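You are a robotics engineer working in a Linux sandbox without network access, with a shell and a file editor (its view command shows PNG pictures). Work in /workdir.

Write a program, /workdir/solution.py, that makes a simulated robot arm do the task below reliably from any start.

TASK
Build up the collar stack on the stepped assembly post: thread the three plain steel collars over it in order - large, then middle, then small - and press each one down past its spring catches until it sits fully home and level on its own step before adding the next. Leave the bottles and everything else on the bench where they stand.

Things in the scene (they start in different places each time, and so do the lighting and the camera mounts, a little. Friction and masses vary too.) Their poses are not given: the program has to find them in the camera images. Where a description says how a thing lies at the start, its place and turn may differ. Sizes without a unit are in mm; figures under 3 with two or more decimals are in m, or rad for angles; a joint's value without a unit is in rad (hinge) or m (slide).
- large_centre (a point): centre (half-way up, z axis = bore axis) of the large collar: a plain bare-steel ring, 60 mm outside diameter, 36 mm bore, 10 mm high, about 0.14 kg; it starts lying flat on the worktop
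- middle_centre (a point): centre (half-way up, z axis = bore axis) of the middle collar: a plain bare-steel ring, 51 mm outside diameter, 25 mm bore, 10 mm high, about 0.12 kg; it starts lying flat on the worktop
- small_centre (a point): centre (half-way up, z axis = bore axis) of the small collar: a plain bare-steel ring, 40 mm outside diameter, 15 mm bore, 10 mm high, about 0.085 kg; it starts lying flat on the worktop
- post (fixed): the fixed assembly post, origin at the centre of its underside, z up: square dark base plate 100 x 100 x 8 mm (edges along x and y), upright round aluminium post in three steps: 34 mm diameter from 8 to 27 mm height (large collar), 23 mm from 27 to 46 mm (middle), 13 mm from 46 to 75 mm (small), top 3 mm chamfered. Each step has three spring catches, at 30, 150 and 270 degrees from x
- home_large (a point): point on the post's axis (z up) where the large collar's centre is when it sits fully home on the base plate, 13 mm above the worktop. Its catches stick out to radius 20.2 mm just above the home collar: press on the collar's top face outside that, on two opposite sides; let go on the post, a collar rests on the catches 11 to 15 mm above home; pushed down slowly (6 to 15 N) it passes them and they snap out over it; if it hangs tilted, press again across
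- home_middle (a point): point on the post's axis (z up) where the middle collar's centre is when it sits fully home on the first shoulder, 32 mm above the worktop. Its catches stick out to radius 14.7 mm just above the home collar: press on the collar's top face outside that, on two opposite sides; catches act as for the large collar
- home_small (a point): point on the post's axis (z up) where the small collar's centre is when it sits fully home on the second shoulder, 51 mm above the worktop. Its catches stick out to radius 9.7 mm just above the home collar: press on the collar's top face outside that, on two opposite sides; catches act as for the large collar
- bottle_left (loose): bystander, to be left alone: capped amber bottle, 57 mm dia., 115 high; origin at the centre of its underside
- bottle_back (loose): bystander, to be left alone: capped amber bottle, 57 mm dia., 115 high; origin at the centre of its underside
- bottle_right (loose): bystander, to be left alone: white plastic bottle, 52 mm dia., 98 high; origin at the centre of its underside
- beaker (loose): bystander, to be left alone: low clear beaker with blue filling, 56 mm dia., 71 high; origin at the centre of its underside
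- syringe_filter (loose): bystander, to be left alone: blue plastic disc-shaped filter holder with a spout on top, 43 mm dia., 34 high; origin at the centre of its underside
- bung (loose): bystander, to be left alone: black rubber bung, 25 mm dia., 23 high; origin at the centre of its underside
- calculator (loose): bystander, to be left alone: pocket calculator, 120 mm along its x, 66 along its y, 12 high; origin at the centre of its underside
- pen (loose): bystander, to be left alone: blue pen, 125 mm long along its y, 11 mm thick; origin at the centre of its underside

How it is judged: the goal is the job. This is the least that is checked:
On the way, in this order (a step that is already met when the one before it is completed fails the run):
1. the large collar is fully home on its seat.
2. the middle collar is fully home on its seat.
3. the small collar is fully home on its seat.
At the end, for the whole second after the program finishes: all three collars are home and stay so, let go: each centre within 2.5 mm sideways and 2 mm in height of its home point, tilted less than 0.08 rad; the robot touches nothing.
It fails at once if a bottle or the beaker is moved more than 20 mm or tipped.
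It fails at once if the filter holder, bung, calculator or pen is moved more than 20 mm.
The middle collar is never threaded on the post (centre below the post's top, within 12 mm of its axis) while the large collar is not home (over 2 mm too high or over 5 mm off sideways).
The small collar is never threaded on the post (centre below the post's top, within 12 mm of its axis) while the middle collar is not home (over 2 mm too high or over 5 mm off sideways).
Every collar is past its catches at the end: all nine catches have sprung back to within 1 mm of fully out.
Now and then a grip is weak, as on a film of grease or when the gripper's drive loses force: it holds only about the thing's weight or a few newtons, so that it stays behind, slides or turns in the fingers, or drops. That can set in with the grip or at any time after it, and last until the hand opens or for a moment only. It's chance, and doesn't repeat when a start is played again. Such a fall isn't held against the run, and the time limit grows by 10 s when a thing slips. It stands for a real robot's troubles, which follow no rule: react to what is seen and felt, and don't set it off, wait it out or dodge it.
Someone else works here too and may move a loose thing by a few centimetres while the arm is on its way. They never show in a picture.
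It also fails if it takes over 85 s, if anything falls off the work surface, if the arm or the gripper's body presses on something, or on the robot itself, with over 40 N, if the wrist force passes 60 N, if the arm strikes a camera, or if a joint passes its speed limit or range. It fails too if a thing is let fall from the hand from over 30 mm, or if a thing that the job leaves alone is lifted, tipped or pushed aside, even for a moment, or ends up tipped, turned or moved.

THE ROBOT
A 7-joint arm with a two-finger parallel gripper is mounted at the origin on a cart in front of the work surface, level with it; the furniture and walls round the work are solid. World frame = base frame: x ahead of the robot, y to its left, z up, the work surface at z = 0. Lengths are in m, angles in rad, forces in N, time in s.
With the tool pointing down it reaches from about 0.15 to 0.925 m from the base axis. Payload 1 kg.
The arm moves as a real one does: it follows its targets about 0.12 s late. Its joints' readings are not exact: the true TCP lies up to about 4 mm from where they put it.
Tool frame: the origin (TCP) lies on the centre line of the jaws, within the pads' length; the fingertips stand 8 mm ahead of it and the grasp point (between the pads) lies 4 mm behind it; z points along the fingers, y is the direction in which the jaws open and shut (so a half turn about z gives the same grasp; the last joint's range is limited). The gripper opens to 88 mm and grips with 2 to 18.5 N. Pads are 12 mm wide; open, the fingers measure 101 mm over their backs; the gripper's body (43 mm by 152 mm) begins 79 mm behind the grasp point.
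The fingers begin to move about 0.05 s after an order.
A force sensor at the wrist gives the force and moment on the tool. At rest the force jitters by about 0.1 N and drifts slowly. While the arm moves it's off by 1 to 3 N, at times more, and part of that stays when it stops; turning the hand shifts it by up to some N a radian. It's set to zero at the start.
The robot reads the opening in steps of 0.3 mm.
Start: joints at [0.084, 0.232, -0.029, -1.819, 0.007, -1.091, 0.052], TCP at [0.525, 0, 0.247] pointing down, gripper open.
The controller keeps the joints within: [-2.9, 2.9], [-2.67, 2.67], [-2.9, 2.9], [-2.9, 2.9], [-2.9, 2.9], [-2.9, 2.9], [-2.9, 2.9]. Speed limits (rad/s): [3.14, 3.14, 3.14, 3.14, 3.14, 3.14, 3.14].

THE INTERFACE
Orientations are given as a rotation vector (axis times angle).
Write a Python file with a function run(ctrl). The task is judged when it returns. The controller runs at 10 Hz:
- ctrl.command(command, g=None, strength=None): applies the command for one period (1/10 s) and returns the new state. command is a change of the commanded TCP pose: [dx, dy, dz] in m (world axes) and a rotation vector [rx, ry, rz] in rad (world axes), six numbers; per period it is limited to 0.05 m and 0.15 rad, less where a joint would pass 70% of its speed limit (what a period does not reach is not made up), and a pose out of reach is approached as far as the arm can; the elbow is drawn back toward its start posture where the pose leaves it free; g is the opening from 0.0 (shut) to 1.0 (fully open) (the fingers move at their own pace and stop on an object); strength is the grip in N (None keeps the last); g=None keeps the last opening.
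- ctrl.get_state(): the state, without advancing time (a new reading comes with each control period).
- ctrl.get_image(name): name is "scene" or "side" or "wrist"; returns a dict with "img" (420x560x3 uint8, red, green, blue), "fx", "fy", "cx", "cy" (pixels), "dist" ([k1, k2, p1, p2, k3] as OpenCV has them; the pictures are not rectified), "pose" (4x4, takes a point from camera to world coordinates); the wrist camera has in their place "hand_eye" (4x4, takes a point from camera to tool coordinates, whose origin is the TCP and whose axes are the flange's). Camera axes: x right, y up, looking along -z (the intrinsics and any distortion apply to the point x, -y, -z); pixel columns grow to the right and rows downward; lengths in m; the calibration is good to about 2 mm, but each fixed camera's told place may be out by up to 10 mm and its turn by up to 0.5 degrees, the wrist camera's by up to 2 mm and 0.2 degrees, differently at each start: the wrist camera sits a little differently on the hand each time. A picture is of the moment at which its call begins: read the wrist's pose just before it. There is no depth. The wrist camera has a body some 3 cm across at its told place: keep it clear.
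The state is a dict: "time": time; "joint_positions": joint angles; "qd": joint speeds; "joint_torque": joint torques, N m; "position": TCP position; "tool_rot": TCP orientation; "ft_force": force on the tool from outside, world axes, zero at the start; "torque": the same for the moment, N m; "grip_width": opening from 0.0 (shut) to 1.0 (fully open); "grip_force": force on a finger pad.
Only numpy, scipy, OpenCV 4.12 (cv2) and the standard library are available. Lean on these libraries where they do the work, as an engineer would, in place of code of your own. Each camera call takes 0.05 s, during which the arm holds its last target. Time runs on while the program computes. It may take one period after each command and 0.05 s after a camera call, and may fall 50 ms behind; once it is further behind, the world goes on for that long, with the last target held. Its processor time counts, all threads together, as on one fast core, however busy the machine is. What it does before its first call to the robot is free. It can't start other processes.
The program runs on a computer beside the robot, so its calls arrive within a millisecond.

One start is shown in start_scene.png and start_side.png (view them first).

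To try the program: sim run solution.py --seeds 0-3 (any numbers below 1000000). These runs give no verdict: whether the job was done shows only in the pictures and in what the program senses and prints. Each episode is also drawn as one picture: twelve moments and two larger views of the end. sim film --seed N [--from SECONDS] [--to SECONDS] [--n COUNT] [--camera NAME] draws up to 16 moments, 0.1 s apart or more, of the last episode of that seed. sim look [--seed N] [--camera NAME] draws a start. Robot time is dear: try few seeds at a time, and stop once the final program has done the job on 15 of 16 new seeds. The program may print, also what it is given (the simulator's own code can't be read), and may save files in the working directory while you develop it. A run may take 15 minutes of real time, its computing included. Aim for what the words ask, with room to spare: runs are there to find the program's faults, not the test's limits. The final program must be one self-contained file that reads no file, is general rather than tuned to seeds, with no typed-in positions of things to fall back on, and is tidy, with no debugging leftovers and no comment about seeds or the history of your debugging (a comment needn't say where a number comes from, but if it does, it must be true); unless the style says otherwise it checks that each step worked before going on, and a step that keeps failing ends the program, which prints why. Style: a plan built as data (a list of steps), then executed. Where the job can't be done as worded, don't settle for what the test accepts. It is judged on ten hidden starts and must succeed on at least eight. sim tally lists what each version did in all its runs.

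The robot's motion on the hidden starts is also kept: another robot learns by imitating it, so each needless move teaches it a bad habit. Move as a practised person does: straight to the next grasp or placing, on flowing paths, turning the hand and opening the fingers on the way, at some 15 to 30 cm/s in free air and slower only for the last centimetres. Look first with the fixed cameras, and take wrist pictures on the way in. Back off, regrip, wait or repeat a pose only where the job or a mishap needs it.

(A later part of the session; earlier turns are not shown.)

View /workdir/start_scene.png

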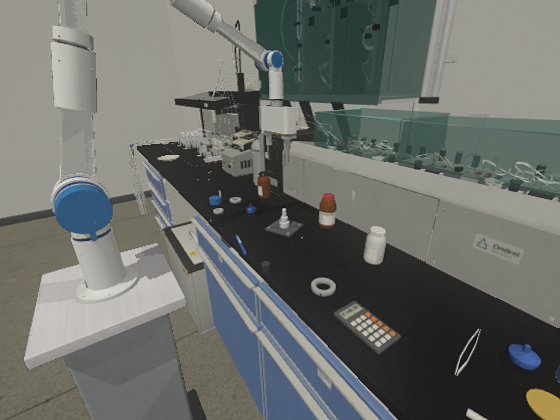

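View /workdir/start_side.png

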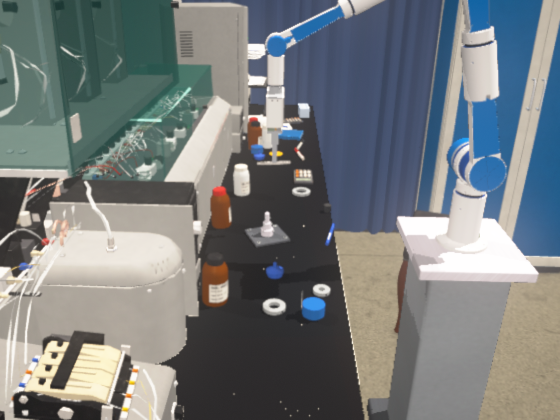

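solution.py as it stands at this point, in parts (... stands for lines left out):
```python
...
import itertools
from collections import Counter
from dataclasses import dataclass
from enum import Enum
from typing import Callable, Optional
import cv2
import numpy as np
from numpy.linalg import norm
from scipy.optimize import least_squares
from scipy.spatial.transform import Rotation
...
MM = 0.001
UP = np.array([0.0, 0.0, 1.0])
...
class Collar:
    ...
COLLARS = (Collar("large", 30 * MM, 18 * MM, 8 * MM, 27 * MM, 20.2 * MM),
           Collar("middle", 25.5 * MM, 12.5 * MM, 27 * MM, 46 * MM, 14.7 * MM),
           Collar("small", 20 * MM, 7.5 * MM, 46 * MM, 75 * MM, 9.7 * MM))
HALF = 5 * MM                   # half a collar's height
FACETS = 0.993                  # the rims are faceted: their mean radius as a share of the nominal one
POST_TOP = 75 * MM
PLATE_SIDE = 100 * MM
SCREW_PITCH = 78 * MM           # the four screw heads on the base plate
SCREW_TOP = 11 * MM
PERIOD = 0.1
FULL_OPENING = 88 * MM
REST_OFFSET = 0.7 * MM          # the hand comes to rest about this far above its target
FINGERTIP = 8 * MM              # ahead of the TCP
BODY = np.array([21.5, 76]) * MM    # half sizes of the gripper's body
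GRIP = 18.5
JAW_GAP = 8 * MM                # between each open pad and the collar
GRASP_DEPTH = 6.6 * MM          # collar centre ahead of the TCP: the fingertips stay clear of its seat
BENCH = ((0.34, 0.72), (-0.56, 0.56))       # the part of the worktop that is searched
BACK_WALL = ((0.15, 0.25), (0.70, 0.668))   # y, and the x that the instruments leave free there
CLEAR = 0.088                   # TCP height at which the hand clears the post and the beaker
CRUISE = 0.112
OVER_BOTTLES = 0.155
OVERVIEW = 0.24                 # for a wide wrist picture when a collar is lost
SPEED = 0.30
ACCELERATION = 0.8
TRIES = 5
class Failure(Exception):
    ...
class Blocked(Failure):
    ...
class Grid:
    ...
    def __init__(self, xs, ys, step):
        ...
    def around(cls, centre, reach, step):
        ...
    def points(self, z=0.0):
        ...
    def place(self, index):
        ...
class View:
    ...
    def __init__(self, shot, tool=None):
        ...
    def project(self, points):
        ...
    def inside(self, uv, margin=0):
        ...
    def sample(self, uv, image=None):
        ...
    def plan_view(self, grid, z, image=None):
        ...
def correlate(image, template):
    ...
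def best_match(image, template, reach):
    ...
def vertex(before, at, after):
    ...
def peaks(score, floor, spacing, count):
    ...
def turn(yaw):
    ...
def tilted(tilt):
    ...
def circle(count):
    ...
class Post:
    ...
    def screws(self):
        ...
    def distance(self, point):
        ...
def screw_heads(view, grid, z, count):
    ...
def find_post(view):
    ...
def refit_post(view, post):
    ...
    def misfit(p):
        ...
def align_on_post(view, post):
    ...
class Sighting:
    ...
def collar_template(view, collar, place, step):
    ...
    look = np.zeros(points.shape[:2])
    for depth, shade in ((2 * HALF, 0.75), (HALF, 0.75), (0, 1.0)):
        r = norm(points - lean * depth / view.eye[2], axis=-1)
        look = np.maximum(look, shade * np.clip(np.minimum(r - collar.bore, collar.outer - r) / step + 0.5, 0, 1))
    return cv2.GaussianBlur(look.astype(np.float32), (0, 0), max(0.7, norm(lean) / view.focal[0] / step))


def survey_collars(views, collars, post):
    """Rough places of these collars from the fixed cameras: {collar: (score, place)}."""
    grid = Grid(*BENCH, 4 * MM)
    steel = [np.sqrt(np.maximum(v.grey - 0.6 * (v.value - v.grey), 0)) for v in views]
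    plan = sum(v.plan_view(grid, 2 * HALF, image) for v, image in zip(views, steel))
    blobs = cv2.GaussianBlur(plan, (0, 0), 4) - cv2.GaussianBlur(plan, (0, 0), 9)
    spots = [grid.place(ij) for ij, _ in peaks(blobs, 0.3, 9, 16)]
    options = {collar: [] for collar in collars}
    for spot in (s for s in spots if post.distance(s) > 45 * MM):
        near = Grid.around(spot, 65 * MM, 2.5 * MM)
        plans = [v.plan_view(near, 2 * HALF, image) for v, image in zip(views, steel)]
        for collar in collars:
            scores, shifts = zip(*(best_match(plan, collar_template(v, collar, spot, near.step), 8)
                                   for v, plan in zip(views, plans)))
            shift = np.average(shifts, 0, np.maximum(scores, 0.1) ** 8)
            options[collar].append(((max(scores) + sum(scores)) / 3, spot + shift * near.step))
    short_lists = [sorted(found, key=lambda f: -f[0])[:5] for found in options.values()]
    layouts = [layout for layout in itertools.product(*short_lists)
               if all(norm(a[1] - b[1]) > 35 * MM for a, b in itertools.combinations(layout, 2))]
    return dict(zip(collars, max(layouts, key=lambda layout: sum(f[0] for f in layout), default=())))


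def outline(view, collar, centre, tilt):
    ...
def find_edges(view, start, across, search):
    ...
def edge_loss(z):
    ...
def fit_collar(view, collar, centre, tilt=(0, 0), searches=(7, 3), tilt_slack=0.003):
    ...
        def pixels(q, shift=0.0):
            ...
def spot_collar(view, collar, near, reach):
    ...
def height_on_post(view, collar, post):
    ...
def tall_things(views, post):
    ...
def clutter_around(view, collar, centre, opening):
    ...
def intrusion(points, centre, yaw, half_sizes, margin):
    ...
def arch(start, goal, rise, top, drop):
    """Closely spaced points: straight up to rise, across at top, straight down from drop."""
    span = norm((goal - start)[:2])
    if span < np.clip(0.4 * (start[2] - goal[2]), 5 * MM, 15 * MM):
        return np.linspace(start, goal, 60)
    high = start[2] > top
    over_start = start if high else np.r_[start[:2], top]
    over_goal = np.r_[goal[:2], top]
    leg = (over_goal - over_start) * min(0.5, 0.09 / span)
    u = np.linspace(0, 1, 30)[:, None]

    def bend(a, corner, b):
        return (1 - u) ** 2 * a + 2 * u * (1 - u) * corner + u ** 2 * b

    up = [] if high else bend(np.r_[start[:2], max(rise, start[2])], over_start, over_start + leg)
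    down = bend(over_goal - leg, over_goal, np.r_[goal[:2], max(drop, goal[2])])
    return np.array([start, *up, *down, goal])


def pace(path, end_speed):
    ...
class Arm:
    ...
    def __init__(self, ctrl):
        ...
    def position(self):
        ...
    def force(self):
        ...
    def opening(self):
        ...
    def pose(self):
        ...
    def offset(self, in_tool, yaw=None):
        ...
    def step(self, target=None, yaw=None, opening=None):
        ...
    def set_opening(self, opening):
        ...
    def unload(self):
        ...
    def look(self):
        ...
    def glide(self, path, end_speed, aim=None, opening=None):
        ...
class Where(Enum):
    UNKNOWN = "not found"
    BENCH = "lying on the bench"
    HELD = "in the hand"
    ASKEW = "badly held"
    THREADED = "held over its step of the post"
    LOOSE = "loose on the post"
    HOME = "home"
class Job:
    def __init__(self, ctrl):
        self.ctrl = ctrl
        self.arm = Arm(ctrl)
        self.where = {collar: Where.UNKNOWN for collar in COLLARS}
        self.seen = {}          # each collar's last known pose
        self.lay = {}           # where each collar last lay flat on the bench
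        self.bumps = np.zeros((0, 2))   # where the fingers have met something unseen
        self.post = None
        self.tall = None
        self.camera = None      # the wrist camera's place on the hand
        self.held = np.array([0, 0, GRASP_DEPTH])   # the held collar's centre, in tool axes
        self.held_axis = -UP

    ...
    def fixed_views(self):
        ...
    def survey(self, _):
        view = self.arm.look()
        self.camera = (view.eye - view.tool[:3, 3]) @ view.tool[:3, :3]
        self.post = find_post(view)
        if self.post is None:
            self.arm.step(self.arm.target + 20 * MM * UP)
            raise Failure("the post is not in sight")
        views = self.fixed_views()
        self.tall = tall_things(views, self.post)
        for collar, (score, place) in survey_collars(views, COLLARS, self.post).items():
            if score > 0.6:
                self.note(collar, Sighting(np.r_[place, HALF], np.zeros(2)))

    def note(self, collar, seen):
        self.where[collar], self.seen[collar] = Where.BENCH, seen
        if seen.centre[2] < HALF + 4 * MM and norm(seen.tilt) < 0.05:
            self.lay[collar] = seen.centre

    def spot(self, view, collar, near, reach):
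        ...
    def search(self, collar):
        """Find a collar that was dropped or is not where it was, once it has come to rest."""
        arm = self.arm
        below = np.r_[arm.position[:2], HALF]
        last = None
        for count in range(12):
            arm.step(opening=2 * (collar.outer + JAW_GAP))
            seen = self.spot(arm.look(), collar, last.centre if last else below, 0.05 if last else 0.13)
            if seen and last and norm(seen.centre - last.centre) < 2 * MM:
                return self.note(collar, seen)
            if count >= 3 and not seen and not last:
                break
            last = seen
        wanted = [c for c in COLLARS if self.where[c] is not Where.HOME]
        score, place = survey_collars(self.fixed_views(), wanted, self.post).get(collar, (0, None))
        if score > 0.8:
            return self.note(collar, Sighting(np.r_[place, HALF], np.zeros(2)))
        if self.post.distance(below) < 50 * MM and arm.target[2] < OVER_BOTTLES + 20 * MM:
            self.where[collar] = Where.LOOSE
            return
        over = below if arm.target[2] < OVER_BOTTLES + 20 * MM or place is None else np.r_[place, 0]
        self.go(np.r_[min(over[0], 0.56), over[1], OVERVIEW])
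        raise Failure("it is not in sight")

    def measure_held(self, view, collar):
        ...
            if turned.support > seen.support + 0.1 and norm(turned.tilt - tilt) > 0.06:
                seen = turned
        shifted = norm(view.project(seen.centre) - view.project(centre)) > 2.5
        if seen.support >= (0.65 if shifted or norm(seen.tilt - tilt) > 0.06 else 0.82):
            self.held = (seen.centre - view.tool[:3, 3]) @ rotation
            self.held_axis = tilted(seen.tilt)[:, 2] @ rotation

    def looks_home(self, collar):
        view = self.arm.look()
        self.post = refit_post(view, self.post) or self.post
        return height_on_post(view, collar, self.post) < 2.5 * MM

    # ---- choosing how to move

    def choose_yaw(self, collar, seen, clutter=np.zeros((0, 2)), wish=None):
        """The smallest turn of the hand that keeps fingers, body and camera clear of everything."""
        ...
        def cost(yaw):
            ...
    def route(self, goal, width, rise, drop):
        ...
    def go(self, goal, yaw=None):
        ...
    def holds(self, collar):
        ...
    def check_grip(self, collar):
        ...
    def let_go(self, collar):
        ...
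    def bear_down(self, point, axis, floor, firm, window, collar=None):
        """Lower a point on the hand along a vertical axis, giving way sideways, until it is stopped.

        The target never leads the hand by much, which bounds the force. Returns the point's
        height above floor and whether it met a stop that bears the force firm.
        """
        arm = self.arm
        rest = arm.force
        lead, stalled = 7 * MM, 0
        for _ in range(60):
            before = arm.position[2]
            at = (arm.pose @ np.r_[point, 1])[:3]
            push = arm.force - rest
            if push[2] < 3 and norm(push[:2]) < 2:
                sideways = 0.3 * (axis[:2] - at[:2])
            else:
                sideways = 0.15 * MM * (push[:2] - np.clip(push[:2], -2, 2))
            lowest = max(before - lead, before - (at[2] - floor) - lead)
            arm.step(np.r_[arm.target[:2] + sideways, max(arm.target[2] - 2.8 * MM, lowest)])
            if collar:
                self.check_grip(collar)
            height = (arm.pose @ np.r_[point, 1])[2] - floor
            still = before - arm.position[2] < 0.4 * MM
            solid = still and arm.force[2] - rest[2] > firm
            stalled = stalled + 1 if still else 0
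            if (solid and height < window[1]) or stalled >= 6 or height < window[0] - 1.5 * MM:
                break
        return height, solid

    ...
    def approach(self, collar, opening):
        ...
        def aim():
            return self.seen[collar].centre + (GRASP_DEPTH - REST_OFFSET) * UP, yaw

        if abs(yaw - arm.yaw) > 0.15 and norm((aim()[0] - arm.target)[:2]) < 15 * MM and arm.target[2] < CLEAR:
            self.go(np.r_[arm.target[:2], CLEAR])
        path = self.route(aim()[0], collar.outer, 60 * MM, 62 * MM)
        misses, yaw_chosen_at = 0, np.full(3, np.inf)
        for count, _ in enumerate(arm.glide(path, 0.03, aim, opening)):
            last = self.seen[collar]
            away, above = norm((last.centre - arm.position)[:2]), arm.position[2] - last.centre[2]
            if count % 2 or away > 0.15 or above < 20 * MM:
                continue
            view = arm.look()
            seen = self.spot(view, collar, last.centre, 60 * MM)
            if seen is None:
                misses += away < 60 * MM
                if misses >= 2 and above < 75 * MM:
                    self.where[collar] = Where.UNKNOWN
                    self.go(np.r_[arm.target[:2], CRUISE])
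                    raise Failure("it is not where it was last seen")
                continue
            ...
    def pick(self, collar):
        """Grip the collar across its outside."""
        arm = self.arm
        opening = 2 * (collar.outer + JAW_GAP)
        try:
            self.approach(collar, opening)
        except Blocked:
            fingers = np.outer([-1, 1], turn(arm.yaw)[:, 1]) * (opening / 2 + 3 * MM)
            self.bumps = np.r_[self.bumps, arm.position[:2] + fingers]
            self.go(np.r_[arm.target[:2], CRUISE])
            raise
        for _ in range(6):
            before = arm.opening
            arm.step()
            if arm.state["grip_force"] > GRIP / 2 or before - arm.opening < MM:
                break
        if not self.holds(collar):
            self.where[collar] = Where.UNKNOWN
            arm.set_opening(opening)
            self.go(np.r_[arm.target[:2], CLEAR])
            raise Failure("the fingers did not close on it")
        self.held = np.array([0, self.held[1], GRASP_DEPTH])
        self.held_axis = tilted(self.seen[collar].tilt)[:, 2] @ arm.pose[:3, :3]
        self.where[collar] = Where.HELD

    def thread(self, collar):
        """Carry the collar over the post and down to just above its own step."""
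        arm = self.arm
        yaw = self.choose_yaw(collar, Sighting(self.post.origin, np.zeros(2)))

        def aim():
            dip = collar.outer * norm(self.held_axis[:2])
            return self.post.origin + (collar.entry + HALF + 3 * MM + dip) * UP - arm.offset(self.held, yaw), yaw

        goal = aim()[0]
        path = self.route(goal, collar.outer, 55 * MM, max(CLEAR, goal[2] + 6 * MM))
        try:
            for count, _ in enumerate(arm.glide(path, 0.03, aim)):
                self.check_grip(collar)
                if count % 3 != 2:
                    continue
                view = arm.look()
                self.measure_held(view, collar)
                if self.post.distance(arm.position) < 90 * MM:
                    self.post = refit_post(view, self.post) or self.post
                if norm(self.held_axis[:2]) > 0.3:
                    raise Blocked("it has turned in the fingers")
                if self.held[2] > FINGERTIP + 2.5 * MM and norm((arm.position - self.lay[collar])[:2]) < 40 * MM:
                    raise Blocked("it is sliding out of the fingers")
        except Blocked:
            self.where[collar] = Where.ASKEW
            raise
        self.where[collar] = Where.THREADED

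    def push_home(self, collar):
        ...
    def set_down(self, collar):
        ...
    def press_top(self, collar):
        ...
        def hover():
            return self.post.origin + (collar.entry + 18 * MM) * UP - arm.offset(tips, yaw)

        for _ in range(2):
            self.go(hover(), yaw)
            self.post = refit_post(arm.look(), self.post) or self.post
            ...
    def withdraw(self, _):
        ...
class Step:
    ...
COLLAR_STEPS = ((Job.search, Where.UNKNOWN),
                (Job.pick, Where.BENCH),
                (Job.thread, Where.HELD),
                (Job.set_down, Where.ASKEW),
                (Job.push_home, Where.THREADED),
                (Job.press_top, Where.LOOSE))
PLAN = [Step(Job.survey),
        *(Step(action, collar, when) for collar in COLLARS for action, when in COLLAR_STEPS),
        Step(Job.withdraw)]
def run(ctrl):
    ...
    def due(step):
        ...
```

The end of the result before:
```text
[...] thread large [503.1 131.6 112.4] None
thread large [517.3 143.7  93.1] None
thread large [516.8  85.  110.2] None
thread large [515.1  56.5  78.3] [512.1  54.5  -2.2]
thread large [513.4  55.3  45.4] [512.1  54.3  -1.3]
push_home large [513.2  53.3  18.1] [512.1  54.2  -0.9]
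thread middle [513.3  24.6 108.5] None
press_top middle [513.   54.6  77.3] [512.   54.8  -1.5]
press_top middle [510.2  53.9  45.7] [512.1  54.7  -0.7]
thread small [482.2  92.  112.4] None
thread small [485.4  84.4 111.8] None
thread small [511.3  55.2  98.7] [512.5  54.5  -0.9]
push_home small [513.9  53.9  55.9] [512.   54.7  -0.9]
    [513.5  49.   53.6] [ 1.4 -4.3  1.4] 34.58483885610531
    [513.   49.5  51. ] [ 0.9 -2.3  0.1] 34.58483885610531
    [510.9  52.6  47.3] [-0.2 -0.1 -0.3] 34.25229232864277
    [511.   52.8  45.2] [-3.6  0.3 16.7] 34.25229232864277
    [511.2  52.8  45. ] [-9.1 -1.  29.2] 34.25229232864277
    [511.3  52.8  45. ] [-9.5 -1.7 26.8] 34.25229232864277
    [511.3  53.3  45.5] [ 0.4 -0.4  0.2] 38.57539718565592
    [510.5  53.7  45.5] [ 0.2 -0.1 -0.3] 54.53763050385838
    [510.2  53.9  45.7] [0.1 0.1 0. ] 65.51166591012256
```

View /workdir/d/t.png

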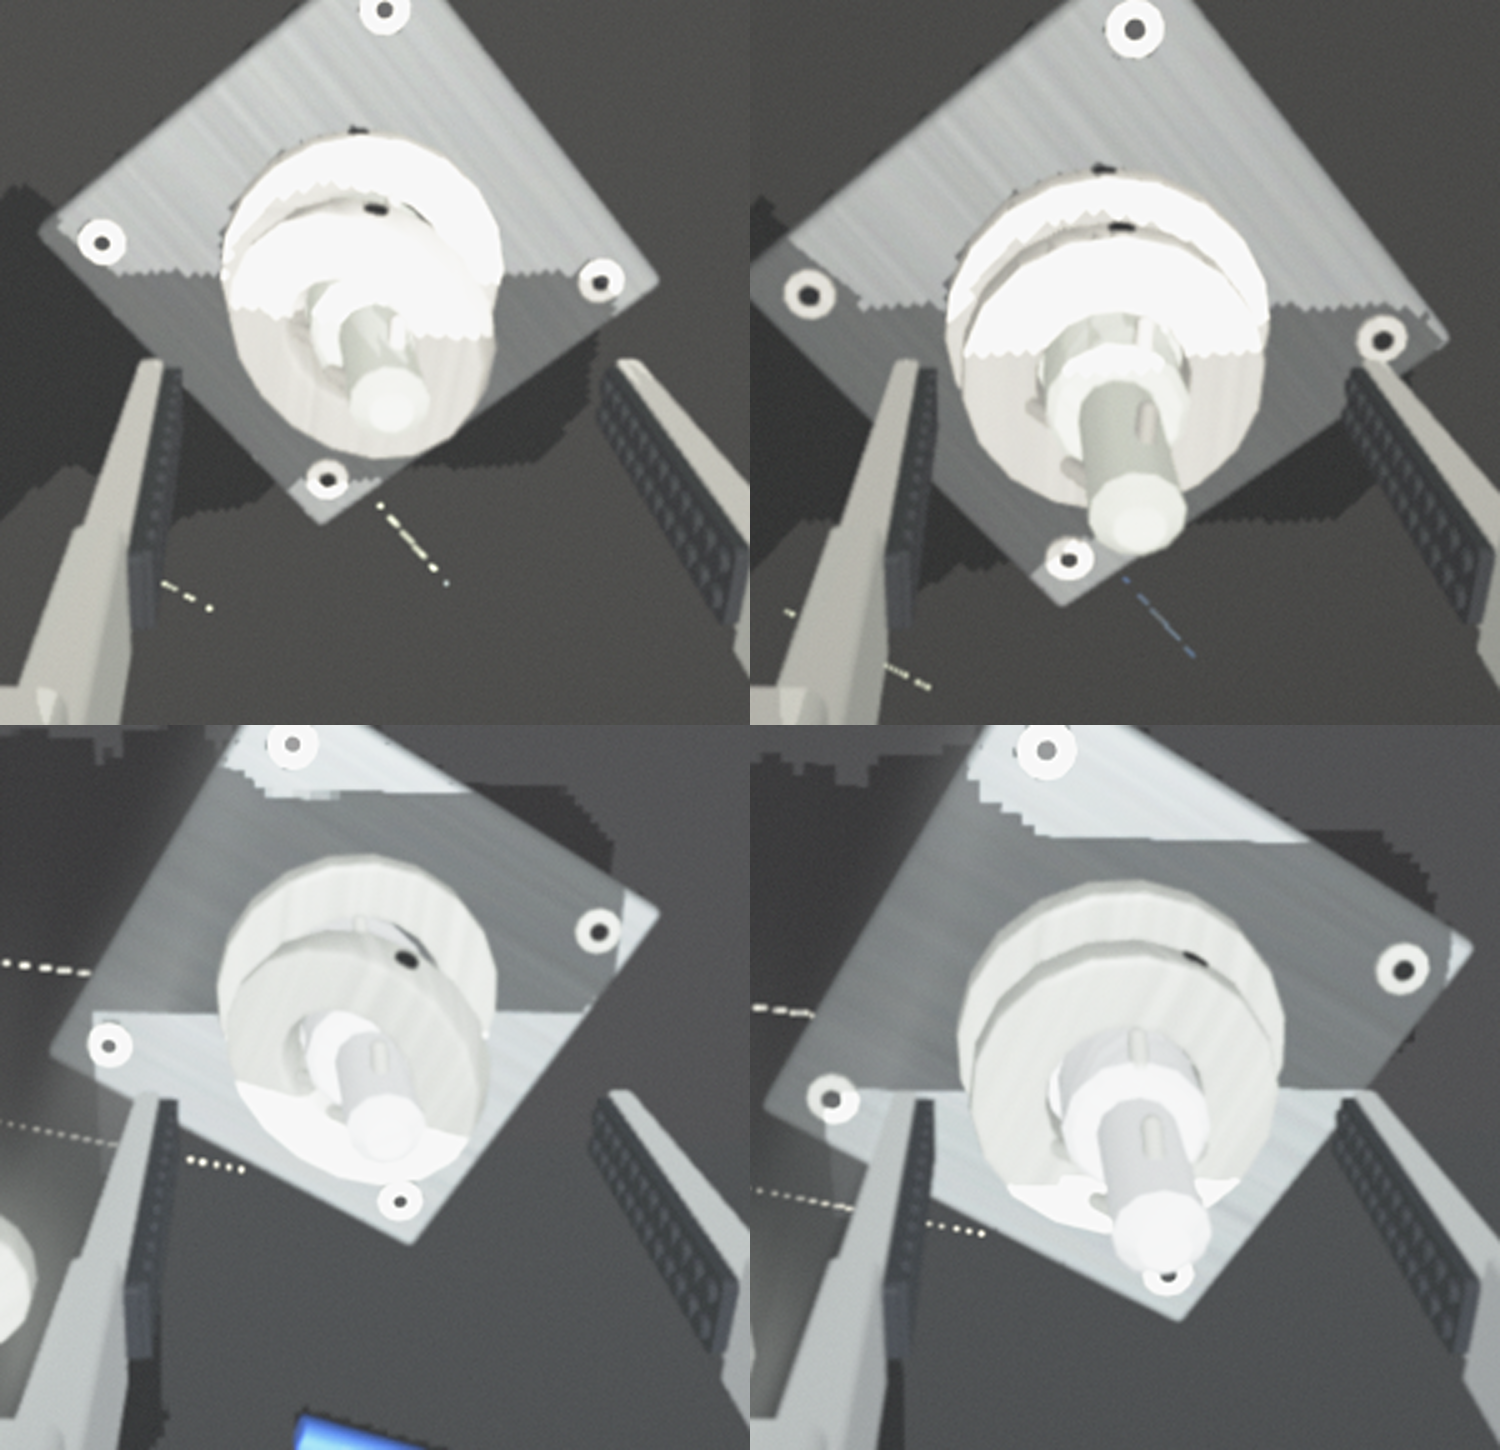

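```bash
cd /workdir; python3 - <<'E'
s=open('solution.py').read()
def rep(a,b):
    global s
    assert s.count(a)==1,a
    s=s.replace(a,b)
rep('''            else:
                sideways = 0.15 * MM * (push[:2] - np.clip(push[:2], -2, 2))
''','''            elif collar:
                sideways = 0.15 * MM * (push[:2] - np.clip(push[:2], -2, 2))
            else:
                sideways = 0.1 * (axis[:2] - at[:2])
''')
rep('''along a vertical axis, giving way sideways, until it is stopped.

        The target never leads the hand by much, which bounds the force. Returns the point's
        height above floor and whether it met a stop that bears the force firm.
''','''along a vertical axis until it is stopped.

        With a collar in hand, the hand gives way sideways so that the post guides it. The target
        never leads the hand by much, which bounds the force. Returns the point's height above
        floor, which should lie within window, and whether it met a stop that bears the force firm.
''')
rep('''        try:
            for count, _ in enumerate(arm.glide(path, 0.03, aim)):
                self.check_grip(collar)
                if count % 3 != 2:
                    continue
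                view = arm.look()
                self.measure_held(view, collar)
                if self.post.distance(arm.position) < 90 * MM:
                    self.post = refit_post(view, self.post) or self.post
''','''        sighted = False     # whether the post has been measured from right above it
        try:
            for count, _ in enumerate(arm.glide(path, 0.03, aim)):
                self.check_grip(collar)
                away = self.post.distance(arm.position)
                if count % 3 != 2 and (sighted or away > 15 * MM):
                    continue
                view = arm.look()
                self.measure_held(view, collar)
                if away < 90 * MM and self.measure_post(view):
                    sighted = away < 30 * MM
''')
rep('''    def looks_home(self, collar):
        view = self.arm.look()
        self.post = refit_post(view, self.post) or self.post
''','''    def measure_post(self, view):
        post = refit_post(view, self.post)
        self.post = post or self.post
        return post is not None

    def looks_home(self, collar):
        view = self.arm.look()
        self.measure_post(view)
''')
rep("self.post = refit_post(arm.look(), self.post) or self.post","self.measure_post(arm.look())")
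rep("        if seen.centre[2] < HALF + 4 * MM and norm(seen.tilt) < 0.05:","        if collar not in self.lay or (seen.centre[2] < HALF + 4 * MM and norm(seen.tilt) < 0.05):")
rep('''def survey_collars(views, collars, post):
    """Rough places of these collars from the fixed cameras: {collar: (score, place)}."""''','''def survey_collars(views, collars, ruled_out):
    """Rough places of these collars from the fixed cameras: {collar: (score, place)}."""''')
rep("if post.distance(s) > 45 * MM):","if all(norm(s - place[:2]) > 45 * MM for place in ruled_out)):")
rep("survey_collars(views, COLLARS, self.post)","survey_collars(views, COLLARS, [self.post.origin])")
rep('''        score, place = survey_collars(self.fixed_views(), wanted, self.post).get(collar, (0, None))
        if score > 0.8:''','''        ruled_out = [self.post.origin, *self.missing_at[collar]]
        score, place = survey_collars(self.fixed_views(), wanted, ruled_out).get(collar, (0, None))
        if score > 0.86:''')
rep('''        if self.post.distance(below) < 50 * MM and arm.target[2] < OVER_BOTTLES + 20 * MM:
            self.where[collar] = Where.LOOSE
            return
        over = below if arm.target[2] < OVER_BOTTLES + 20 * MM or place is None else np.r_[place, 0]
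        self.go(np.r_[min(over[0], 0.56), over[1], OVERVIEW])
''','''        low = arm.target[2] < OVERVIEW - 20 * MM
        if low and self.post.distance(below) < 50 * MM:
            self.where[collar] = Where.LOOSE
            return
        x, y = below[:2] if low or place is None else place
        self.missing_at[collar] += [] if low or place is None else [place]
        self.go(np.array([min(x, BACK_WALL[1][1] - 0.11), y, OVERVIEW]))
''')
rep('''                    self.where[collar] = Where.UNKNOWN
                    self.go(np.r_[arm.target[:2], CRUISE])
''','''                    self.where[collar] = Where.UNKNOWN
                    self.missing_at[collar].append(last.centre)
                    self.go(np.r_[arm.target[:2], CRUISE])
''')
rep('''        self.missing_at[collar] += [] if low or place is None else [place]
''','''        if not low:
            self.missing_at[collar].append(below)
''')
rep("        self.bumps = np","        self.missing_at = {collar: [] for collar in COLLARS}    # places searched in vain\n        self.bumps = np")
rep('''    high = start[2] > top
''','''    high = start[2] >= top
''')
open('solution.py','w').write(s)
E
sed -n '/^# -* moving/,$p' solution.py; python3 -m pyflakes solution.py 2>&1 | head; awk 'length>120' solution.py
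```

```text
# ---------------------------------------------------------------- moving


def arch(start, goal, rise, top, drop):
    """Closely spaced points: straight up to rise, across at top, straight down from drop."""
    span = norm((goal - start)[:2])
    if span < np.clip(0.4 * (start[2] - goal[2]), 5 * MM, 15 * MM):
        return np.linspace(start, goal, 60)
    high = start[2] > top
    over_start = start if high else np.r_[start[:2], top]
    over_goal = np.r_[goal[:2], top]
    leg = (over_goal - over_start) * min(0.5, 0.09 / span)
    u = np.linspace(0, 1, 30)[:, None]

    def bend(a, corner, b):
        return (1 - u) ** 2 * a + 2 * u * (1 - u) * corner + u ** 2 * b

    up = [] if high else bend(np.r_[start[:2], max(rise, start[2])], over_start, over_start + leg)
    down = bend(over_goal - leg, over_goal, np.r_[goal[:2], max(drop, goal[2])])
    return np.array([start, *up, *down, goal])


def pace(path, end_speed):
    """One point of the path per period, with speed and acceleration limited and a gentle arrival."""
    along = np.r_[0, np.cumsum(norm(np.diff(path, axis=0), axis=1) + 1e-9)]
    s, ds = np.linspace(0, along[-1], max(int(along[-1] / (2 * MM)), 4), retstep=True)
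    points = np.transpose([np.interp(s, along, c) for c in path.T])
    curvature = norm(np.gradient(np.gradient(points, ds, axis=0), ds, axis=0), axis=1)
    speed = np.minimum(np.sqrt(1.2 * ACCELERATION / (curvature + 1e-6)), SPEED)
    speed = np.minimum(speed, end_speed + 4.5 * (s[-1] - s))
    speed[0] = 0.02
    speed = np.sqrt(np.min(speed ** 2 + 2 * ACCELERATION * np.abs(s[:, None] - s), axis=1))
    time = np.r_[0, np.cumsum(2 * ds / (speed[1:] + speed[:-1]))]
    ticks = np.linspace(0, time[-1], int(np.ceil(time[-1] / PERIOD)) + 1)[1:]
    return np.transpose([np.interp(ticks, time, c) for c in points.T])


class Arm:
    """The controller with absolute targets; the hand always points down."""

    def __init__(self, ctrl):
        self.ctrl = ctrl
        self.state = ctrl.get_state()
        self.target = self.position.copy()
        self.yaw = 0.0

    @property
    def position(self):
        return np.asarray(self.state["position"])

    @property
    def force(self):
        return np.asarray(self.state["ft_force"])

    @property
    def opening(self):
        return self.state["grip_width"] * FULL_OPENING

    @property
    def pose(self):
        pose = np.eye(4)
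        pose[:3, :3] = Rotation.from_rotvec(self.state["tool_rot"]).as_matrix()
        pose[:3, 3] = self.position
        return pose

    def offset(self, in_tool, yaw=None):
        """A vector on the hand in world axes, with the hand at this yaw."""
        return np.r_[turn(self.yaw if yaw is None else yaw) @ (in_tool[:2] * [1, -1]), -in_tool[2]]

    def step(self, target=None, yaw=None, opening=None):
        move = np.zeros(3) if target is None else target - self.target
        move *= min(1, 45 * MM / (norm(move) + 1e-9))
        spin = 0.0 if yaw is None else yaw - self.yaw
        spin = np.sign(spin) * min(abs(spin), 0.02 + 0.3 * abs(spin), 0.13)
        g = None if opening is None else min(opening / FULL_OPENING, 1.0)
        self.state = self.ctrl.command([*move, 0.0, 0.0, spin], g, GRIP)
        self.target = self.target + move
        self.yaw += spin

    def set_opening(self, opening):
        """Move the fingers; if they drag on something, ease the hand up until they are free."""
        ease = 0.0
        for count in range(12):
            before = self.opening
            self.step(self.target + ease * UP, opening=opening)
            if abs(self.opening - opening) < 5 * MM:
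                return
            ease = MM if count and abs(self.opening - before) < MM else 0.0
        raise Failure("the fingers do not move as told")

    def unload(self):
        """Take the target back to where the hand is, which ends any pushing."""
        self.step(self.position - REST_OFFSET * UP)

    def look(self):
        pose = self.pose
        return View(self.ctrl.get_image("wrist"), pose)

    def glide(self, path, end_speed, aim=None, opening=None):
        """Follow a path, yielding after every period.

        aim() gives the latest goal and yaw. The path is bent towards them, and it does not
        sink among the things on the bench before the hand is lined up.
        """
        shift = np.zeros(3)
        points = list(pace(path, end_speed))
        point = self.target
        rest = self.force[2]
        while points:
            goal, yaw = aim() if aim else (path[-1], self.yaw)
            gap = goal - path[-1] - shift
            aloft = self.target[2] > CLEAR - 10 * MM
            sinking = points[0][2] < point[2]
            if aloft or sinking:
                shift = shift + gap * min(0.6, 15 * MM / (norm(gap) + 1e-9))
            lined_up = norm(gap[:2]) < 10 * MM and abs(yaw - self.yaw) < 0.15
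            if lined_up or not (aloft and sinking and points[0][2] + shift[2] < CLEAR - 8 * MM):
                point = points.pop(0)
            self.step(point + shift, yaw if aloft or sinking else None, opening if aloft else None)
            if sinking and self.force[2] - rest > 12:
                self.step(self.position + 5 * MM * UP)
                raise Blocked("the hand met something on the way down")
            yield


# ---------------------------------------------------------------- the job


class Where(Enum):
    UNKNOWN = "not found"
    BENCH = "lying on the bench"
    HELD = "in the hand"
    ASKEW = "badly held"
    THREADED = "held over its step of the post"
    LOOSE = "loose on the post"
    HOME = "home"


class Job:
    def __init__(self, ctrl):
        self.ctrl = ctrl
        self.arm = Arm(ctrl)
        self.where = {collar: Where.UNKNOWN for collar in COLLARS}
        self.seen = {}          # each collar's last known pose
        self.lay = {}           # where each collar last lay flat on the bench
        self.bumps = np.zeros((0, 2))   # where the fingers have met something unseen
        self.post = None
        self.tall = None
        self.camera = None      # the wrist camera's place on the hand
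        self.held = np.array([0, 0, GRASP_DEPTH])   # the held collar's centre, in tool axes
        self.held_axis = -UP

    # ---- looking

    def fixed_views(self):
        views = [View(self.ctrl.get_image(name)) for name in ("scene", "side")]
        for view in views:
            align_on_post(view, self.post)
        return views

    def survey(self, _):
        view = self.arm.look()
        self.camera = (view.eye - view.tool[:3, 3]) @ view.tool[:3, :3]
        self.post = find_post(view)
        if self.post is None:
            self.arm.step(self.arm.target + 20 * MM * UP)
            raise Failure("the post is not in sight")
        views = self.fixed_views()
        self.tall = tall_things(views, self.post)
        for collar, (score, place) in survey_collars(views, COLLARS, self.post).items():
            if score > 0.6:
                self.note(collar, Sighting(np.r_[place, HALF], np.zeros(2)))

    def note(self, collar, seen):
        self.where[collar], self.seen[collar] = Where.BENCH, seen
        if seen.centre[2] < HALF + 4 * MM and norm(seen.tilt) < 0.05:
            self.lay[collar] = seen.centre

    def spot(self, view, collar, near, reach):
        seen = spot_collar(view, collar, near, reach)
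        return seen if seen and self.post.distance(seen.centre) > collar.outer else None

    def search(self, collar):
        """Find a collar that was dropped or is not where it was, once it has come to rest."""
        arm = self.arm
        below = np.r_[arm.position[:2], HALF]
        last = None
        for count in range(12):
            arm.step(opening=2 * (collar.outer + JAW_GAP))
            seen = self.spot(arm.look(), collar, last.centre if last else below, 0.05 if last else 0.13)
            if seen and last and norm(seen.centre - last.centre) < 2 * MM:
                return self.note(collar, seen)
            if count >= 3 and not seen and not last:
                break
            last = seen
        wanted = [c for c in COLLARS if self.where[c] is not Where.HOME]
        score, place = survey_collars(self.fixed_views(), wanted, self.post).get(collar, (0, None))
        if score > 0.8:
            return self.note(collar, Sighting(np.r_[place, HALF], np.zeros(2)))
        if self.post.distance(below) < 50 * MM and arm.target[2] < OVER_BOTTLES + 20 * MM:
            self.where[collar] = Where.LOOSE
            return
        over = below if arm.target[2] < OVER_BOTTLES + 20 * MM or place is None else np.r_[place, 0]
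        self.go(np.r_[min(over[0], 0.56), over[1], OVERVIEW])
        raise Failure("it is not in sight")

    def measure_held(self, view, collar):
        """Update the held collar's pose; against a bright background the last one stands."""
        rotation, centre = view.tool[:3, :3], (view.tool @ np.r_[self.held, 1])[:3]
        axis = rotation @ self.held_axis
        tilt = np.array([-axis[1], axis[0]])
        seen = fit_collar(view, collar, centre, tilt, (9, 4, 3))
        if seen.support < 0.85 and self.post.distance(centre) > 0.08:
            turned = max((fit_collar(view, collar, centre, tilt + angle * rotation[:2, 1], (12, 5, 3), 0.3)
                          for angle in (-0.6, 0, 0.6)), key=lambda s: s.support)
            if turned.support > seen.support + 0.1 and norm(turned.tilt - tilt) > 0.06:
                seen = turned
        shifted = norm(view.project(seen.centre) - view.project(centre)) > 2.5
        if seen.support >= (0.65 if shifted or norm(seen.tilt - tilt) > 0.06 else 0.82):
            self.held = (seen.centre - view.tool[:3, 3]) @ rotation
            self.held_axis = tilted(seen.tilt)[:, 2] @ rotation

    def looks_home(self, collar):
        view = self.arm.look()
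        self.post = refit_post(view, self.post) or self.post
        return height_on_post(view, collar, self.post) < 2.5 * MM

    # ---- choosing how to move

    def choose_yaw(self, collar, seen, clutter=np.zeros((0, 2)), wish=None):
        """The smallest turn of the hand that keeps fingers, body and camera clear of everything."""
        centre = seen.centre
        wish = self.arm.yaw if wish is None else wish
        clutter = np.r_[clutter, self.bumps]
        fingers = np.array([6 * MM, collar.outer + JAW_GAP + 7 * MM])
        stack = (self.post.origin + circle(24) * (17 if collar is COLLARS[0] else 30) * MM)[:, :2]

        def cost(yaw):
            camera = centre + self.arm.offset(self.camera, yaw)
            risk = (intrusion(self.tall, centre, yaw, BODY, 8 * MM)
                    + intrusion(clutter, centre, yaw, fingers, 4 * MM)
                    + 2 * max(camera[0] + 15 * MM - np.interp(camera[1], *BACK_WALL), 0))
            if self.post.distance(centre) > collar.outer:
                risk += 10 * intrusion(stack, centre, yaw, fingers, 0)
            askew = abs(seen.tilt @ turn(yaw)[:, 0])
            return 200 * risk + 20 * max(askew - 0.03, 0) + abs(yaw - wish) + 0.3 * abs(yaw)

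        return min([wish, *np.radians(np.arange(-90, 91, 5))], key=cost)

    def route(self, goal, width, rise, drop):
        """An arch to the goal, raised if a bottle stands within width of the way."""
        start = self.arm.target
        way = (goal - start)[:2]
        share = np.clip((self.tall - start[:2]) @ way / (way @ way + 1e-9), 0, 1)
        near = norm(self.tall - start[:2] - share[:, None] * way, axis=1) < width + 12 * MM
        if near.any():
            return arch(start, goal, OVER_BOTTLES - 35 * MM, OVER_BOTTLES, OVER_BOTTLES - 35 * MM)
        return arch(start, goal, rise, CRUISE if norm(way) > 60 * MM else max(CLEAR, drop) + 5 * MM, drop)

    def go(self, goal, yaw=None):
        """Move to a place with nothing to watch on the way."""
        arm = self.arm
        path = arch(arm.target, goal, CLEAR, max(goal[2], CRUISE), CLEAR)
        yaw = arm.yaw if yaw is None else yaw
        for _ in arm.glide(path, 0.04, lambda: (goal, yaw)):
            pass
        while abs(yaw - arm.yaw) > 0.01:
            arm.step(yaw=yaw)

    # ---- holding

    def holds(self, collar):
        return abs(self.arm.opening - 2 * collar.outer) < 4.5 * MM

    def check_grip(self, collar):
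        """If the collar has left the fingers, stop and note where it is to be looked for."""
        if self.holds(collar):
            return
        arm = self.arm
        centre = arm.position + arm.offset(self.held)
        threaded = centre[2] < POST_TOP and self.post.distance(centre) < 10 * MM
        self.where[collar] = Where.LOOSE if threaded else Where.UNKNOWN
        arm.step(arm.position if threaded else np.r_[arm.target[:2], max(arm.target[2], arm.position[2])],
                 opening=2 * (collar.outer + JAW_GAP))
        raise Failure("it slipped out of the fingers")

    def let_go(self, collar):
        self.arm.unload()
        self.arm.set_opening(2 * (collar.outer + JAW_GAP))

    def bear_down(self, point, axis, floor, firm, window, collar=None):
        """Lower a point on the hand along a vertical axis, giving way sideways, until it is stopped.

        The target never leads the hand by much, which bounds the force. Returns the point's
        height above floor and whether it met a stop that bears the force firm.
        """
        arm = self.arm
        rest = arm.force
        lead, stalled = 7 * MM, 0
        for _ in range(60):
            before = arm.position[2]
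            at = (arm.pose @ np.r_[point, 1])[:3]
            push = arm.force - rest
            if push[2] < 3 and norm(push[:2]) < 2:
                sideways = 0.3 * (axis[:2] - at[:2])
            else:
                sideways = 0.15 * MM * (push[:2] - np.clip(push[:2], -2, 2))
            lowest = max(before - lead, before - (at[2] - floor) - lead)
            arm.step(np.r_[arm.target[:2] + sideways, max(arm.target[2] - 2.8 * MM, lowest)])
            if collar:
                self.check_grip(collar)
            height = (arm.pose @ np.r_[point, 1])[2] - floor
            still = before - arm.position[2] < 0.4 * MM
            solid = still and arm.force[2] - rest[2] > firm
            stalled = stalled + 1 if still else 0
            if (solid and height < window[1]) or stalled >= 6 or height < window[0] - 1.5 * MM:
                break
        return height, solid

    # ---- the steps

    def approach(self, collar, opening):
        """Fly in over the collar and down around it, following it with the wrist camera."""
        arm = self.arm
        yaw = self.choose_yaw(collar, self.seen[collar])

        def aim():
            return self.seen[collar].centre + (GRASP_DEPTH - REST_OFFSET) * UP, yaw

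        if abs(yaw - arm.yaw) > 0.15 and norm((aim()[0] - arm.target)[:2]) < 15 * MM and arm.target[2] < CLEAR:
            self.go(np.r_[arm.target[:2], CLEAR])
        path = self.route(aim()[0], collar.outer, 60 * MM, 62 * MM)
        misses, yaw_chosen_at = 0, np.full(3, np.inf)
        for count, _ in enumerate(arm.glide(path, 0.03, aim, opening)):
            last = self.seen[collar]
            away, above = norm((last.centre - arm.position)[:2]), arm.position[2] - last.centre[2]
            if count % 2 or away > 0.15 or above < 20 * MM:
                continue
            view = arm.look()
            seen = self.spot(view, collar, last.centre, 60 * MM)
            if seen is None:
                misses += away < 60 * MM
                if misses >= 2 and above < 75 * MM:
                    self.where[collar] = Where.UNKNOWN
                    self.go(np.r_[arm.target[:2], CRUISE])
                    raise Failure("it is not where it was last seen")
                continue
            misses = 0
            self.note(collar, seen)
            if norm((seen.centre - last.centre)[:2]) > 8 * MM and arm.target[2] < CLEAR - 10 * MM:
                raise Failure("it has moved")
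            if away < 90 * MM and above > 60 * MM and norm(seen.centre - yaw_chosen_at) > 8 * MM:
                yaw = self.choose_yaw(collar, seen, clutter_around(view, collar, seen.centre, arm.opening))
                yaw_chosen_at = seen.centre
        arm.step(aim()[0], opening=0.0)

    def pick(self, collar):
        """Grip the collar across its outside."""
        arm = self.arm
        opening = 2 * (collar.outer + JAW_GAP)
        try:
            self.approach(collar, opening)
        except Blocked:
            fingers = np.outer([-1, 1], turn(arm.yaw)[:, 1]) * (opening / 2 + 3 * MM)
            self.bumps = np.r_[self.bumps, arm.position[:2] + fingers]
            self.go(np.r_[arm.target[:2], CRUISE])
            raise
        for _ in range(6):
            before = arm.opening
            arm.step()
            if arm.state["grip_force"] > GRIP / 2 or before - arm.opening < MM:
                break
        if not self.holds(collar):
            self.where[collar] = Where.UNKNOWN
            arm.set_opening(opening)
            self.go(np.r_[arm.target[:2], CLEAR])
            raise Failure("the fingers did not close on it")
        self.held = np.array([0, self.held[1], GRASP_DEPTH])
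        self.held_axis = tilted(self.seen[collar].tilt)[:, 2] @ arm.pose[:3, :3]
        self.where[collar] = Where.HELD

    def thread(self, collar):
        """Carry the collar over the post and down to just above its own step."""
        arm = self.arm
        yaw = self.choose_yaw(collar, Sighting(self.post.origin, np.zeros(2)))

        def aim():
            dip = collar.outer * norm(self.held_axis[:2])
            return self.post.origin + (collar.entry + HALF + 3 * MM + dip) * UP - arm.offset(self.held, yaw), yaw

        goal = aim()[0]
        path = self.route(goal, collar.outer, 55 * MM, max(CLEAR, goal[2] + 6 * MM))
        try:
            for count, _ in enumerate(arm.glide(path, 0.03, aim)):
                self.check_grip(collar)
                if count % 3 != 2:
                    continue
                view = arm.look()
                self.measure_held(view, collar)
                if self.post.distance(arm.position) < 90 * MM:
                    self.post = refit_post(view, self.post) or self.post
                if norm(self.held_axis[:2]) > 0.3:
                    raise Blocked("it has turned in the fingers")
                if self.held[2] > FINGERTIP + 2.5 * MM and norm((arm.position - self.lay[collar])[:2]) < 40 * MM:
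                    raise Blocked("it is sliding out of the fingers")
        except Blocked:
            self.where[collar] = Where.ASKEW
            raise
        self.where[collar] = Where.THREADED

    def push_home(self, collar):
        """Push the held collar past its catches until it stops hard at the height of its seat."""
        floor = self.post.origin[2] + collar.seat + HALF
        window = (-2.2 * MM, 1.8 * MM)
        height, solid = self.bear_down(self.held, self.post.origin, floor, 18, window, collar)
        if height > collar.entry - collar.seat - 2 * MM:
            self.arm.unload()
            self.where[collar] = Where.ASKEW
            raise Failure("it does not go onto its step")
        self.where[collar] = Where.LOOSE
        self.let_go(collar)
        if not (solid and window[0] < height < window[1]):
            raise Failure("the push did not end firmly on the seat")
        if not self.looks_home(collar):
            raise Failure("it is seen to sit too high")
        self.where[collar] = Where.HOME

    def set_down(self, collar):
        """Lay a badly held collar back on the bench, which levels it for a new grip."""
        arm = self.arm
        place = self.lay[collar]
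        dip = collar.outer * norm(self.held_axis[:2])
        yaw = self.choose_yaw(collar, Sighting(place, np.zeros(2)))
        goal = place + (dip + 10 * MM) * UP - arm.offset(self.held, yaw)
        for _ in arm.glide(self.route(goal, collar.outer, CLEAR + 8 * MM, 62 * MM), 0.03, lambda: (goal, yaw)):
            self.check_grip(collar)
        self.bear_down(self.held, place, place[2], 5, (0, 4 * MM), collar)
        self.where[collar] = Where.UNKNOWN
        self.let_go(collar)

    def press_top(self, collar):
        """Press a loose collar home with both fingertips on its top face; if it hangs, press across."""
        arm = self.arm
        tips = np.array([0, self.held[1], FINGERTIP])
        window = (-3.5 * MM, 3 * MM)
        yaw = arm.yaw

        def hover():
            return self.post.origin + (collar.entry + 18 * MM) * UP - arm.offset(tips, yaw)

        for _ in range(2):
            self.go(hover(), yaw)
            self.post = refit_post(arm.look(), self.post) or self.post
            arm.step(hover())
            arm.set_opening(2 * (collar.catch + 2.5 * MM))
            floor = self.post.origin[2] + collar.seat + 2 * HALF
            height, solid = self.bear_down(tips, self.post.origin, floor, 20, window)
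            arm.step(arm.position + 2 * MM * UP)
            arm.set_opening(2 * (collar.outer + JAW_GAP))
            if height < window[0]:
                self.where[collar] = Where.UNKNOWN
                self.go(np.r_[arm.target[:2], OVERVIEW])
                raise Failure("it is not on the post")
            if solid and height < window[1] and self.looks_home(collar):
                self.where[collar] = Where.HOME
                return
            yaw = self.choose_yaw(collar, Sighting(self.post.origin, np.zeros(2)),
                                  wish=yaw - np.copysign(np.pi / 2, yaw))
        self.where[collar] = Where.UNKNOWN
        self.go(np.r_[arm.target[:2], CRUISE])
        raise Failure("it hangs %.0f mm above its seat" % (height / MM))

    def withdraw(self, _):
        self.go(np.r_[self.arm.target[:2], CRUISE])


# ---------------------------------------------------------------- the plan


@dataclass(frozen=True)
class Step:
    action: Callable
    collar: Optional[Collar] = None
    when: Optional[Where] = None    # the step is due while its collar is in this state


COLLAR_STEPS = ((Job.search, Where.UNKNOWN),
                (Job.pick, Where.BENCH),
                (Job.thread, Where.HELD),
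                (Job.set_down, Where.ASKEW),
                (Job.push_home, Where.THREADED),
                (Job.press_top, Where.LOOSE))

PLAN = [Step(Job.survey),
        *(Step(action, collar, when) for collar in COLLARS for action, when in COLLAR_STEPS),
        Step(Job.withdraw)]


def run(ctrl):
    job = Job(ctrl)
    failures = Counter()
    done = set()

    def due(step):
        return job.where[step.collar] is step.when if step.collar else step not in done

    while step := next(filter(due, PLAN), None):
        title = step.action.__name__ + (" the %s collar" % step.collar.name if step.collar else "")
        try:
            step.action(job, step.collar)
            done.add(step)
        except Failure as why:
            failures[step] += 1
            print("%.1f s, %s: %s" % (job.arm.state["time"], title, why))
            if failures[step] >= TRIES:
                print("Stopping: the step '%s' keeps failing." % title)
                return
    print("%.1f s: all three collars are home." % job.arm.state["time"])
Traceback (most recent call last):
  File "<stdin>", line 90, in <module>
  File "<stdin>", line 4, in rep
AssertionError:         self.bumps = np
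```

```bash
cd /workdir; python3 - <<'E'
s=open('solution.py').read()
def rep(a,b):
    global s
    assert s.count(a)==1,a
    s=s.replace(a,b)
rep('''            else:
                sideways = 0.15 * MM * (push[:2] - np.clip(push[:2], -2, 2))
''','''            elif collar:
                sideways = 0.15 * MM * (push[:2] - np.clip(push[:2], -2, 2))
            else:
                sideways = 0.1 * (axis[:2] - at[:2])
''')
rep('''along a vertical axis, giving way sideways, until it is stopped.

        The target never leads the hand by much, which bounds the force. Returns the point's
        height above floor and whether it met a stop that bears the force firm.
''','''along a vertical axis until it is stopped.

        With a collar in hand, the hand gives way sideways so that the post guides it. The target
        never leads the hand by much, which bounds the force. Returns the point's height above
        floor, which should lie within window, and whether it met a stop that bears the force firm.
''')
rep("lowest = max(before - lead, before - (at[2] - floor) - lead)","lowest = before - lead + max(floor - at[2], 0)")
rep('''        try:
            for count, _ in enumerate(arm.glide(path, 0.03, aim)):
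                self.check_grip(collar)
                if count % 3 != 2:
                    continue
                view = arm.look()
                self.measure_held(view, collar)
                if self.post.distance(arm.position) < 90 * MM:
                    self.post = refit_post(view, self.post) or self.post
''','''        sighted = False     # whether the post has been measured from right above it
        try:
            for count, _ in enumerate(arm.glide(path, 0.03, aim)):
                self.check_grip(collar)
                away = self.post.distance(arm.position)
                if count % 3 != 2 and (sighted or away > 15 * MM):
                    continue
                view = arm.look()
                self.measure_held(view, collar)
                if away < 90 * MM and self.measure_post(view):
                    sighted = away < 30 * MM
''')
rep('''    def looks_home(self, collar):
        view = self.arm.look()
        self.post = refit_post(view, self.post) or self.post
''','''    def measure_post(self, view):
        post = refit_post(view, self.post)
        self.post = post or self.post
        return post is not None

    def looks_home(self, collar):
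        view = self.arm.look()
        self.measure_post(view)
''')
rep("self.post = refit_post(arm.look(), self.post) or self.post","self.measure_post(arm.look())")
rep("        if seen.centre[2] < HALF + 4 * MM and norm(seen.tilt) < 0.05:","        if collar not in self.lay or (seen.centre[2] < HALF + 4 * MM and norm(seen.tilt) < 0.05):")
rep('def survey_collars(views, collars, post):','def survey_collars(views, collars, ruled_out):')
rep("if post.distance(s) > 45 * MM):","if all(norm(s - place[:2]) > 45 * MM for place in ruled_out)):")
rep("survey_collars(views, COLLARS, self.post)","survey_collars(views, COLLARS, [self.post.origin])")
rep('''        score, place = survey_collars(self.fixed_views(), wanted, self.post).get(collar, (0, None))
        if score > 0.8:''','''        ruled_out = [self.post.origin, *self.missing_at[collar]]
        score, place = survey_collars(self.fixed_views(), wanted, ruled_out).get(collar, (0, None))
        if score > 0.86:''')
rep('''        if self.post.distance(below) < 50 * MM and arm.target[2] < OVER_BOTTLES + 20 * MM:
            self.where[collar] = Where.LOOSE
            return
        over = below if arm.target[2] < OVER_BOTTLES + 20 * MM or place is None else np.r_[place, 0]
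        self.go(np.r_[min(over[0], 0.56), over[1], OVERVIEW])
''','''        low = arm.target[2] < OVERVIEW - 20 * MM
        if low and self.post.distance(below) < 50 * MM:
            self.where[collar] = Where.LOOSE
            return
        if not low:
            self.missing_at[collar].append(below)
        x, y = below[:2] if low or place is None else place
        self.go(np.array([min(x, min(BACK_WALL[1]) - 0.11), y, OVERVIEW]))
''')
rep('''                    self.where[collar] = Where.UNKNOWN
                    self.go(np.r_[arm.target[:2], CRUISE])
''','''                    self.where[collar] = Where.UNKNOWN
                    self.missing_at[collar].append(last.centre)
                    self.go(np.r_[arm.target[:2], CRUISE])
''')
rep("        self.bumps = np.zeros","        self.missing_at = {collar: [] for collar in COLLARS}    # places searched in vain\n        self.bumps = np.zeros")
rep("rise, CRUISE if norm(way) > 60 * MM else max(CLEAR, drop) + 5 * MM, drop)","rise, CRUISE, drop)")
rep("def glide(self, path, end_speed, aim=None, opening=None)","def glide(self, path, end_speed, aim, opening=None)")
rep("aim() if aim else (path[-1], self.yaw)","aim()")
rep("def offset(self, in_tool, yaw=None)","def offset(self, in_tool, yaw)")
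rep("turn(self.yaw if yaw is None else yaw)","turn(yaw)")
rep("arm.offset(self.held)\n","arm.offset(self.held, arm.yaw)\n")
rep('''def run(ctrl):
''','''def run(ctrl):
    """Keep doing the first step of the plan that is due, so a mishap leads back to the step that mends it."""
''')
open('solution.py','w').write(s)
E
awk 'length>120' solution.py; cat solution.py tail.py > dev.py; (cat dev.py f2.py; echo "DIST=dict(large=.058,middle=.05,small=.045)") > devf2.py; sim run devf2.py --seeds 17 | grep -v 'thread.*held'; sim run solution.py --seeds 100-107
```

```text
seed 17: ran (30.6 s)
  peaks (forces smoothed over 0.04 s; joint_speed as a share of its limit): {'wrist_N': 30.61, 'joint_speed': 0.45}
  printed:
      0.0-2.5 pick large at [ 422.  -299.8    6.3] yaw 0 sup 0.95 w 58.9
       inject drop at [ 517.3 -106.6  112.8] d 52
    4.3 s, thread the large collar: it slipped out of the fingers
      4.3-4.8 search large 
      4.8-6.7 pick large at [ 511.8 -129.6   11. ] yaw 65 sup 0.85 w 57.9
         push_home large: h -1.2 solid True Fz -1 -0 -0 -0 1 2 5 10 8 4 6 8 16 27 29 lat 8
         seen h 0
      10.1-12.9 pick middle at [482.1 307.7   5.8] yaw 65 sup 0.97 w 50.5
       inject drop at [535.4 -29.  109. ] d 31
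    15.4 s, thread the middle collar: it slipped out of the fingers
      15.4-15.9 search middle 
         press_top middle: h -0.6 solid True Fz -0 -0 -0 -0 -0 4 10 2 4 2 -1 15 27 lat 8
         seen h 0
      15.9-18.6 press_top middle 
      18.6-21.1 pick small at [434.1 171.1   5.8] yaw 65 sup 0.98 w 38.9
       inject drop at [522.3 -18.7 112.2] d 44
    22.9 s, thread the small collar: it slipped out of the fingers
      22.9-23.4 search small 
      23.4-25.2 pick small at [495.7  69.7   6.1] yaw 65 sup 0.99 w 38.6
         push_home small: h -0.5 solid True Fz -0 -0 -1 -0 -0 -0 0 3 8 2 1 1 -1 14 23 lat 5
         seen h -2
    29.3 s: all three collars are home.
    /workdir/d/r_220464000.pkl
seed 17 drawn, picture: /workdir/pics/film_39_17.png
1 run
seed 100: ran (21.33 s, 0.08 s of it while the program computed)
  peaks (forces smoothed over 0.04 s; joint_speed as a share of its limit): {'wrist_N': 31.78, 'joint_speed': 0.24}
  printed:
    20.0 s: all three collars are home.
seed 101: ran (22.65 s)
  peaks (forces smoothed over 0.04 s; joint_speed as a share of its limit): {'wrist_N': 23.98, 'joint_speed': 0.19}
  printed:
    21.4 s: all three collars are home.
seed 102: ran (21.37 s, 0.23 s of it while the program computed)
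  peaks (forces smoothed over 0.04 s; joint_speed as a share of its limit): {'wrist_N': 31.83, 'joint_speed': 0.19}; upsets: ['collar_large was moved 26 mm at 0.8 s']
  printed:
    20.1 s: all three collars are home.
seed 103: ran (24.47 s, 0.07 s of it while the program computed)
  peaks (forces smoothed over 0.04 s; joint_speed as a share of its limit): {'wrist_N': 33.16, 'joint_speed': 0.2}; upsets: ['collar_large was moved 18 mm at 0.8 s']
  printed:
    19.5 s, push_home the small collar: the push did not end firmly on the seat
    23.2 s: all three collars are home.
seed 104: ran (20.81 s, 0.06 s of it while the program computed)
  peaks (forces smoothed over 0.04 s; joint_speed as a share of its limit): {'wrist_N': 27.45, 'joint_speed': 0.18}
  printed:
    19.5 s: all three collars are home.
seed 105: ran (21.17 s, 0.17 s of it while the program computed)
  peaks (forces smoothed over 0.04 s; joint_speed as a share of its limit): {'wrist_N': 33.11, 'joint_speed': 0.2}; upsets: ['collar_large was moved 29 mm at 1.3 s']
  printed:
    19.9 s: all three collars are home.
seed 106: ran (24.9 s, 0.05 s of it while the program computed)
  peaks (forces smoothed over 0.04 s; joint_speed as a share of its limit): {'wrist_N': 26.19, 'joint_speed': 0.34}
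  printed:
    23.6 s: all three collars are home.
seed 107: ran (22.3 s, 0.2 s of it while the program computed)
  peaks (forces smoothed over 0.04 s; joint_speed as a share of its limit): {'wrist_N': 25.95, 'joint_speed': 0.19}
  printed:
    21.0 s: all three collars are home.
seed 100 drawn, picture: /workdir/pics/film_47_100.png
seed 101 drawn, picture: /workdir/pics/film_47_101.png
seed 102 drawn, picture: /workdir/pics/film_47_102.png
seed 103 drawn, picture: /workdir/pics/film_47_103.png
seed 104 drawn, picture: /workdir/pics/film_47_104.png
seed 105 drawn, picture: /workdir/pics/film_47_105.png
seed 106 drawn, picture: /workdir/pics/film_47_106.png
seed 107 drawn, picture: /workdir/pics/film_47_107.png
8 run
```

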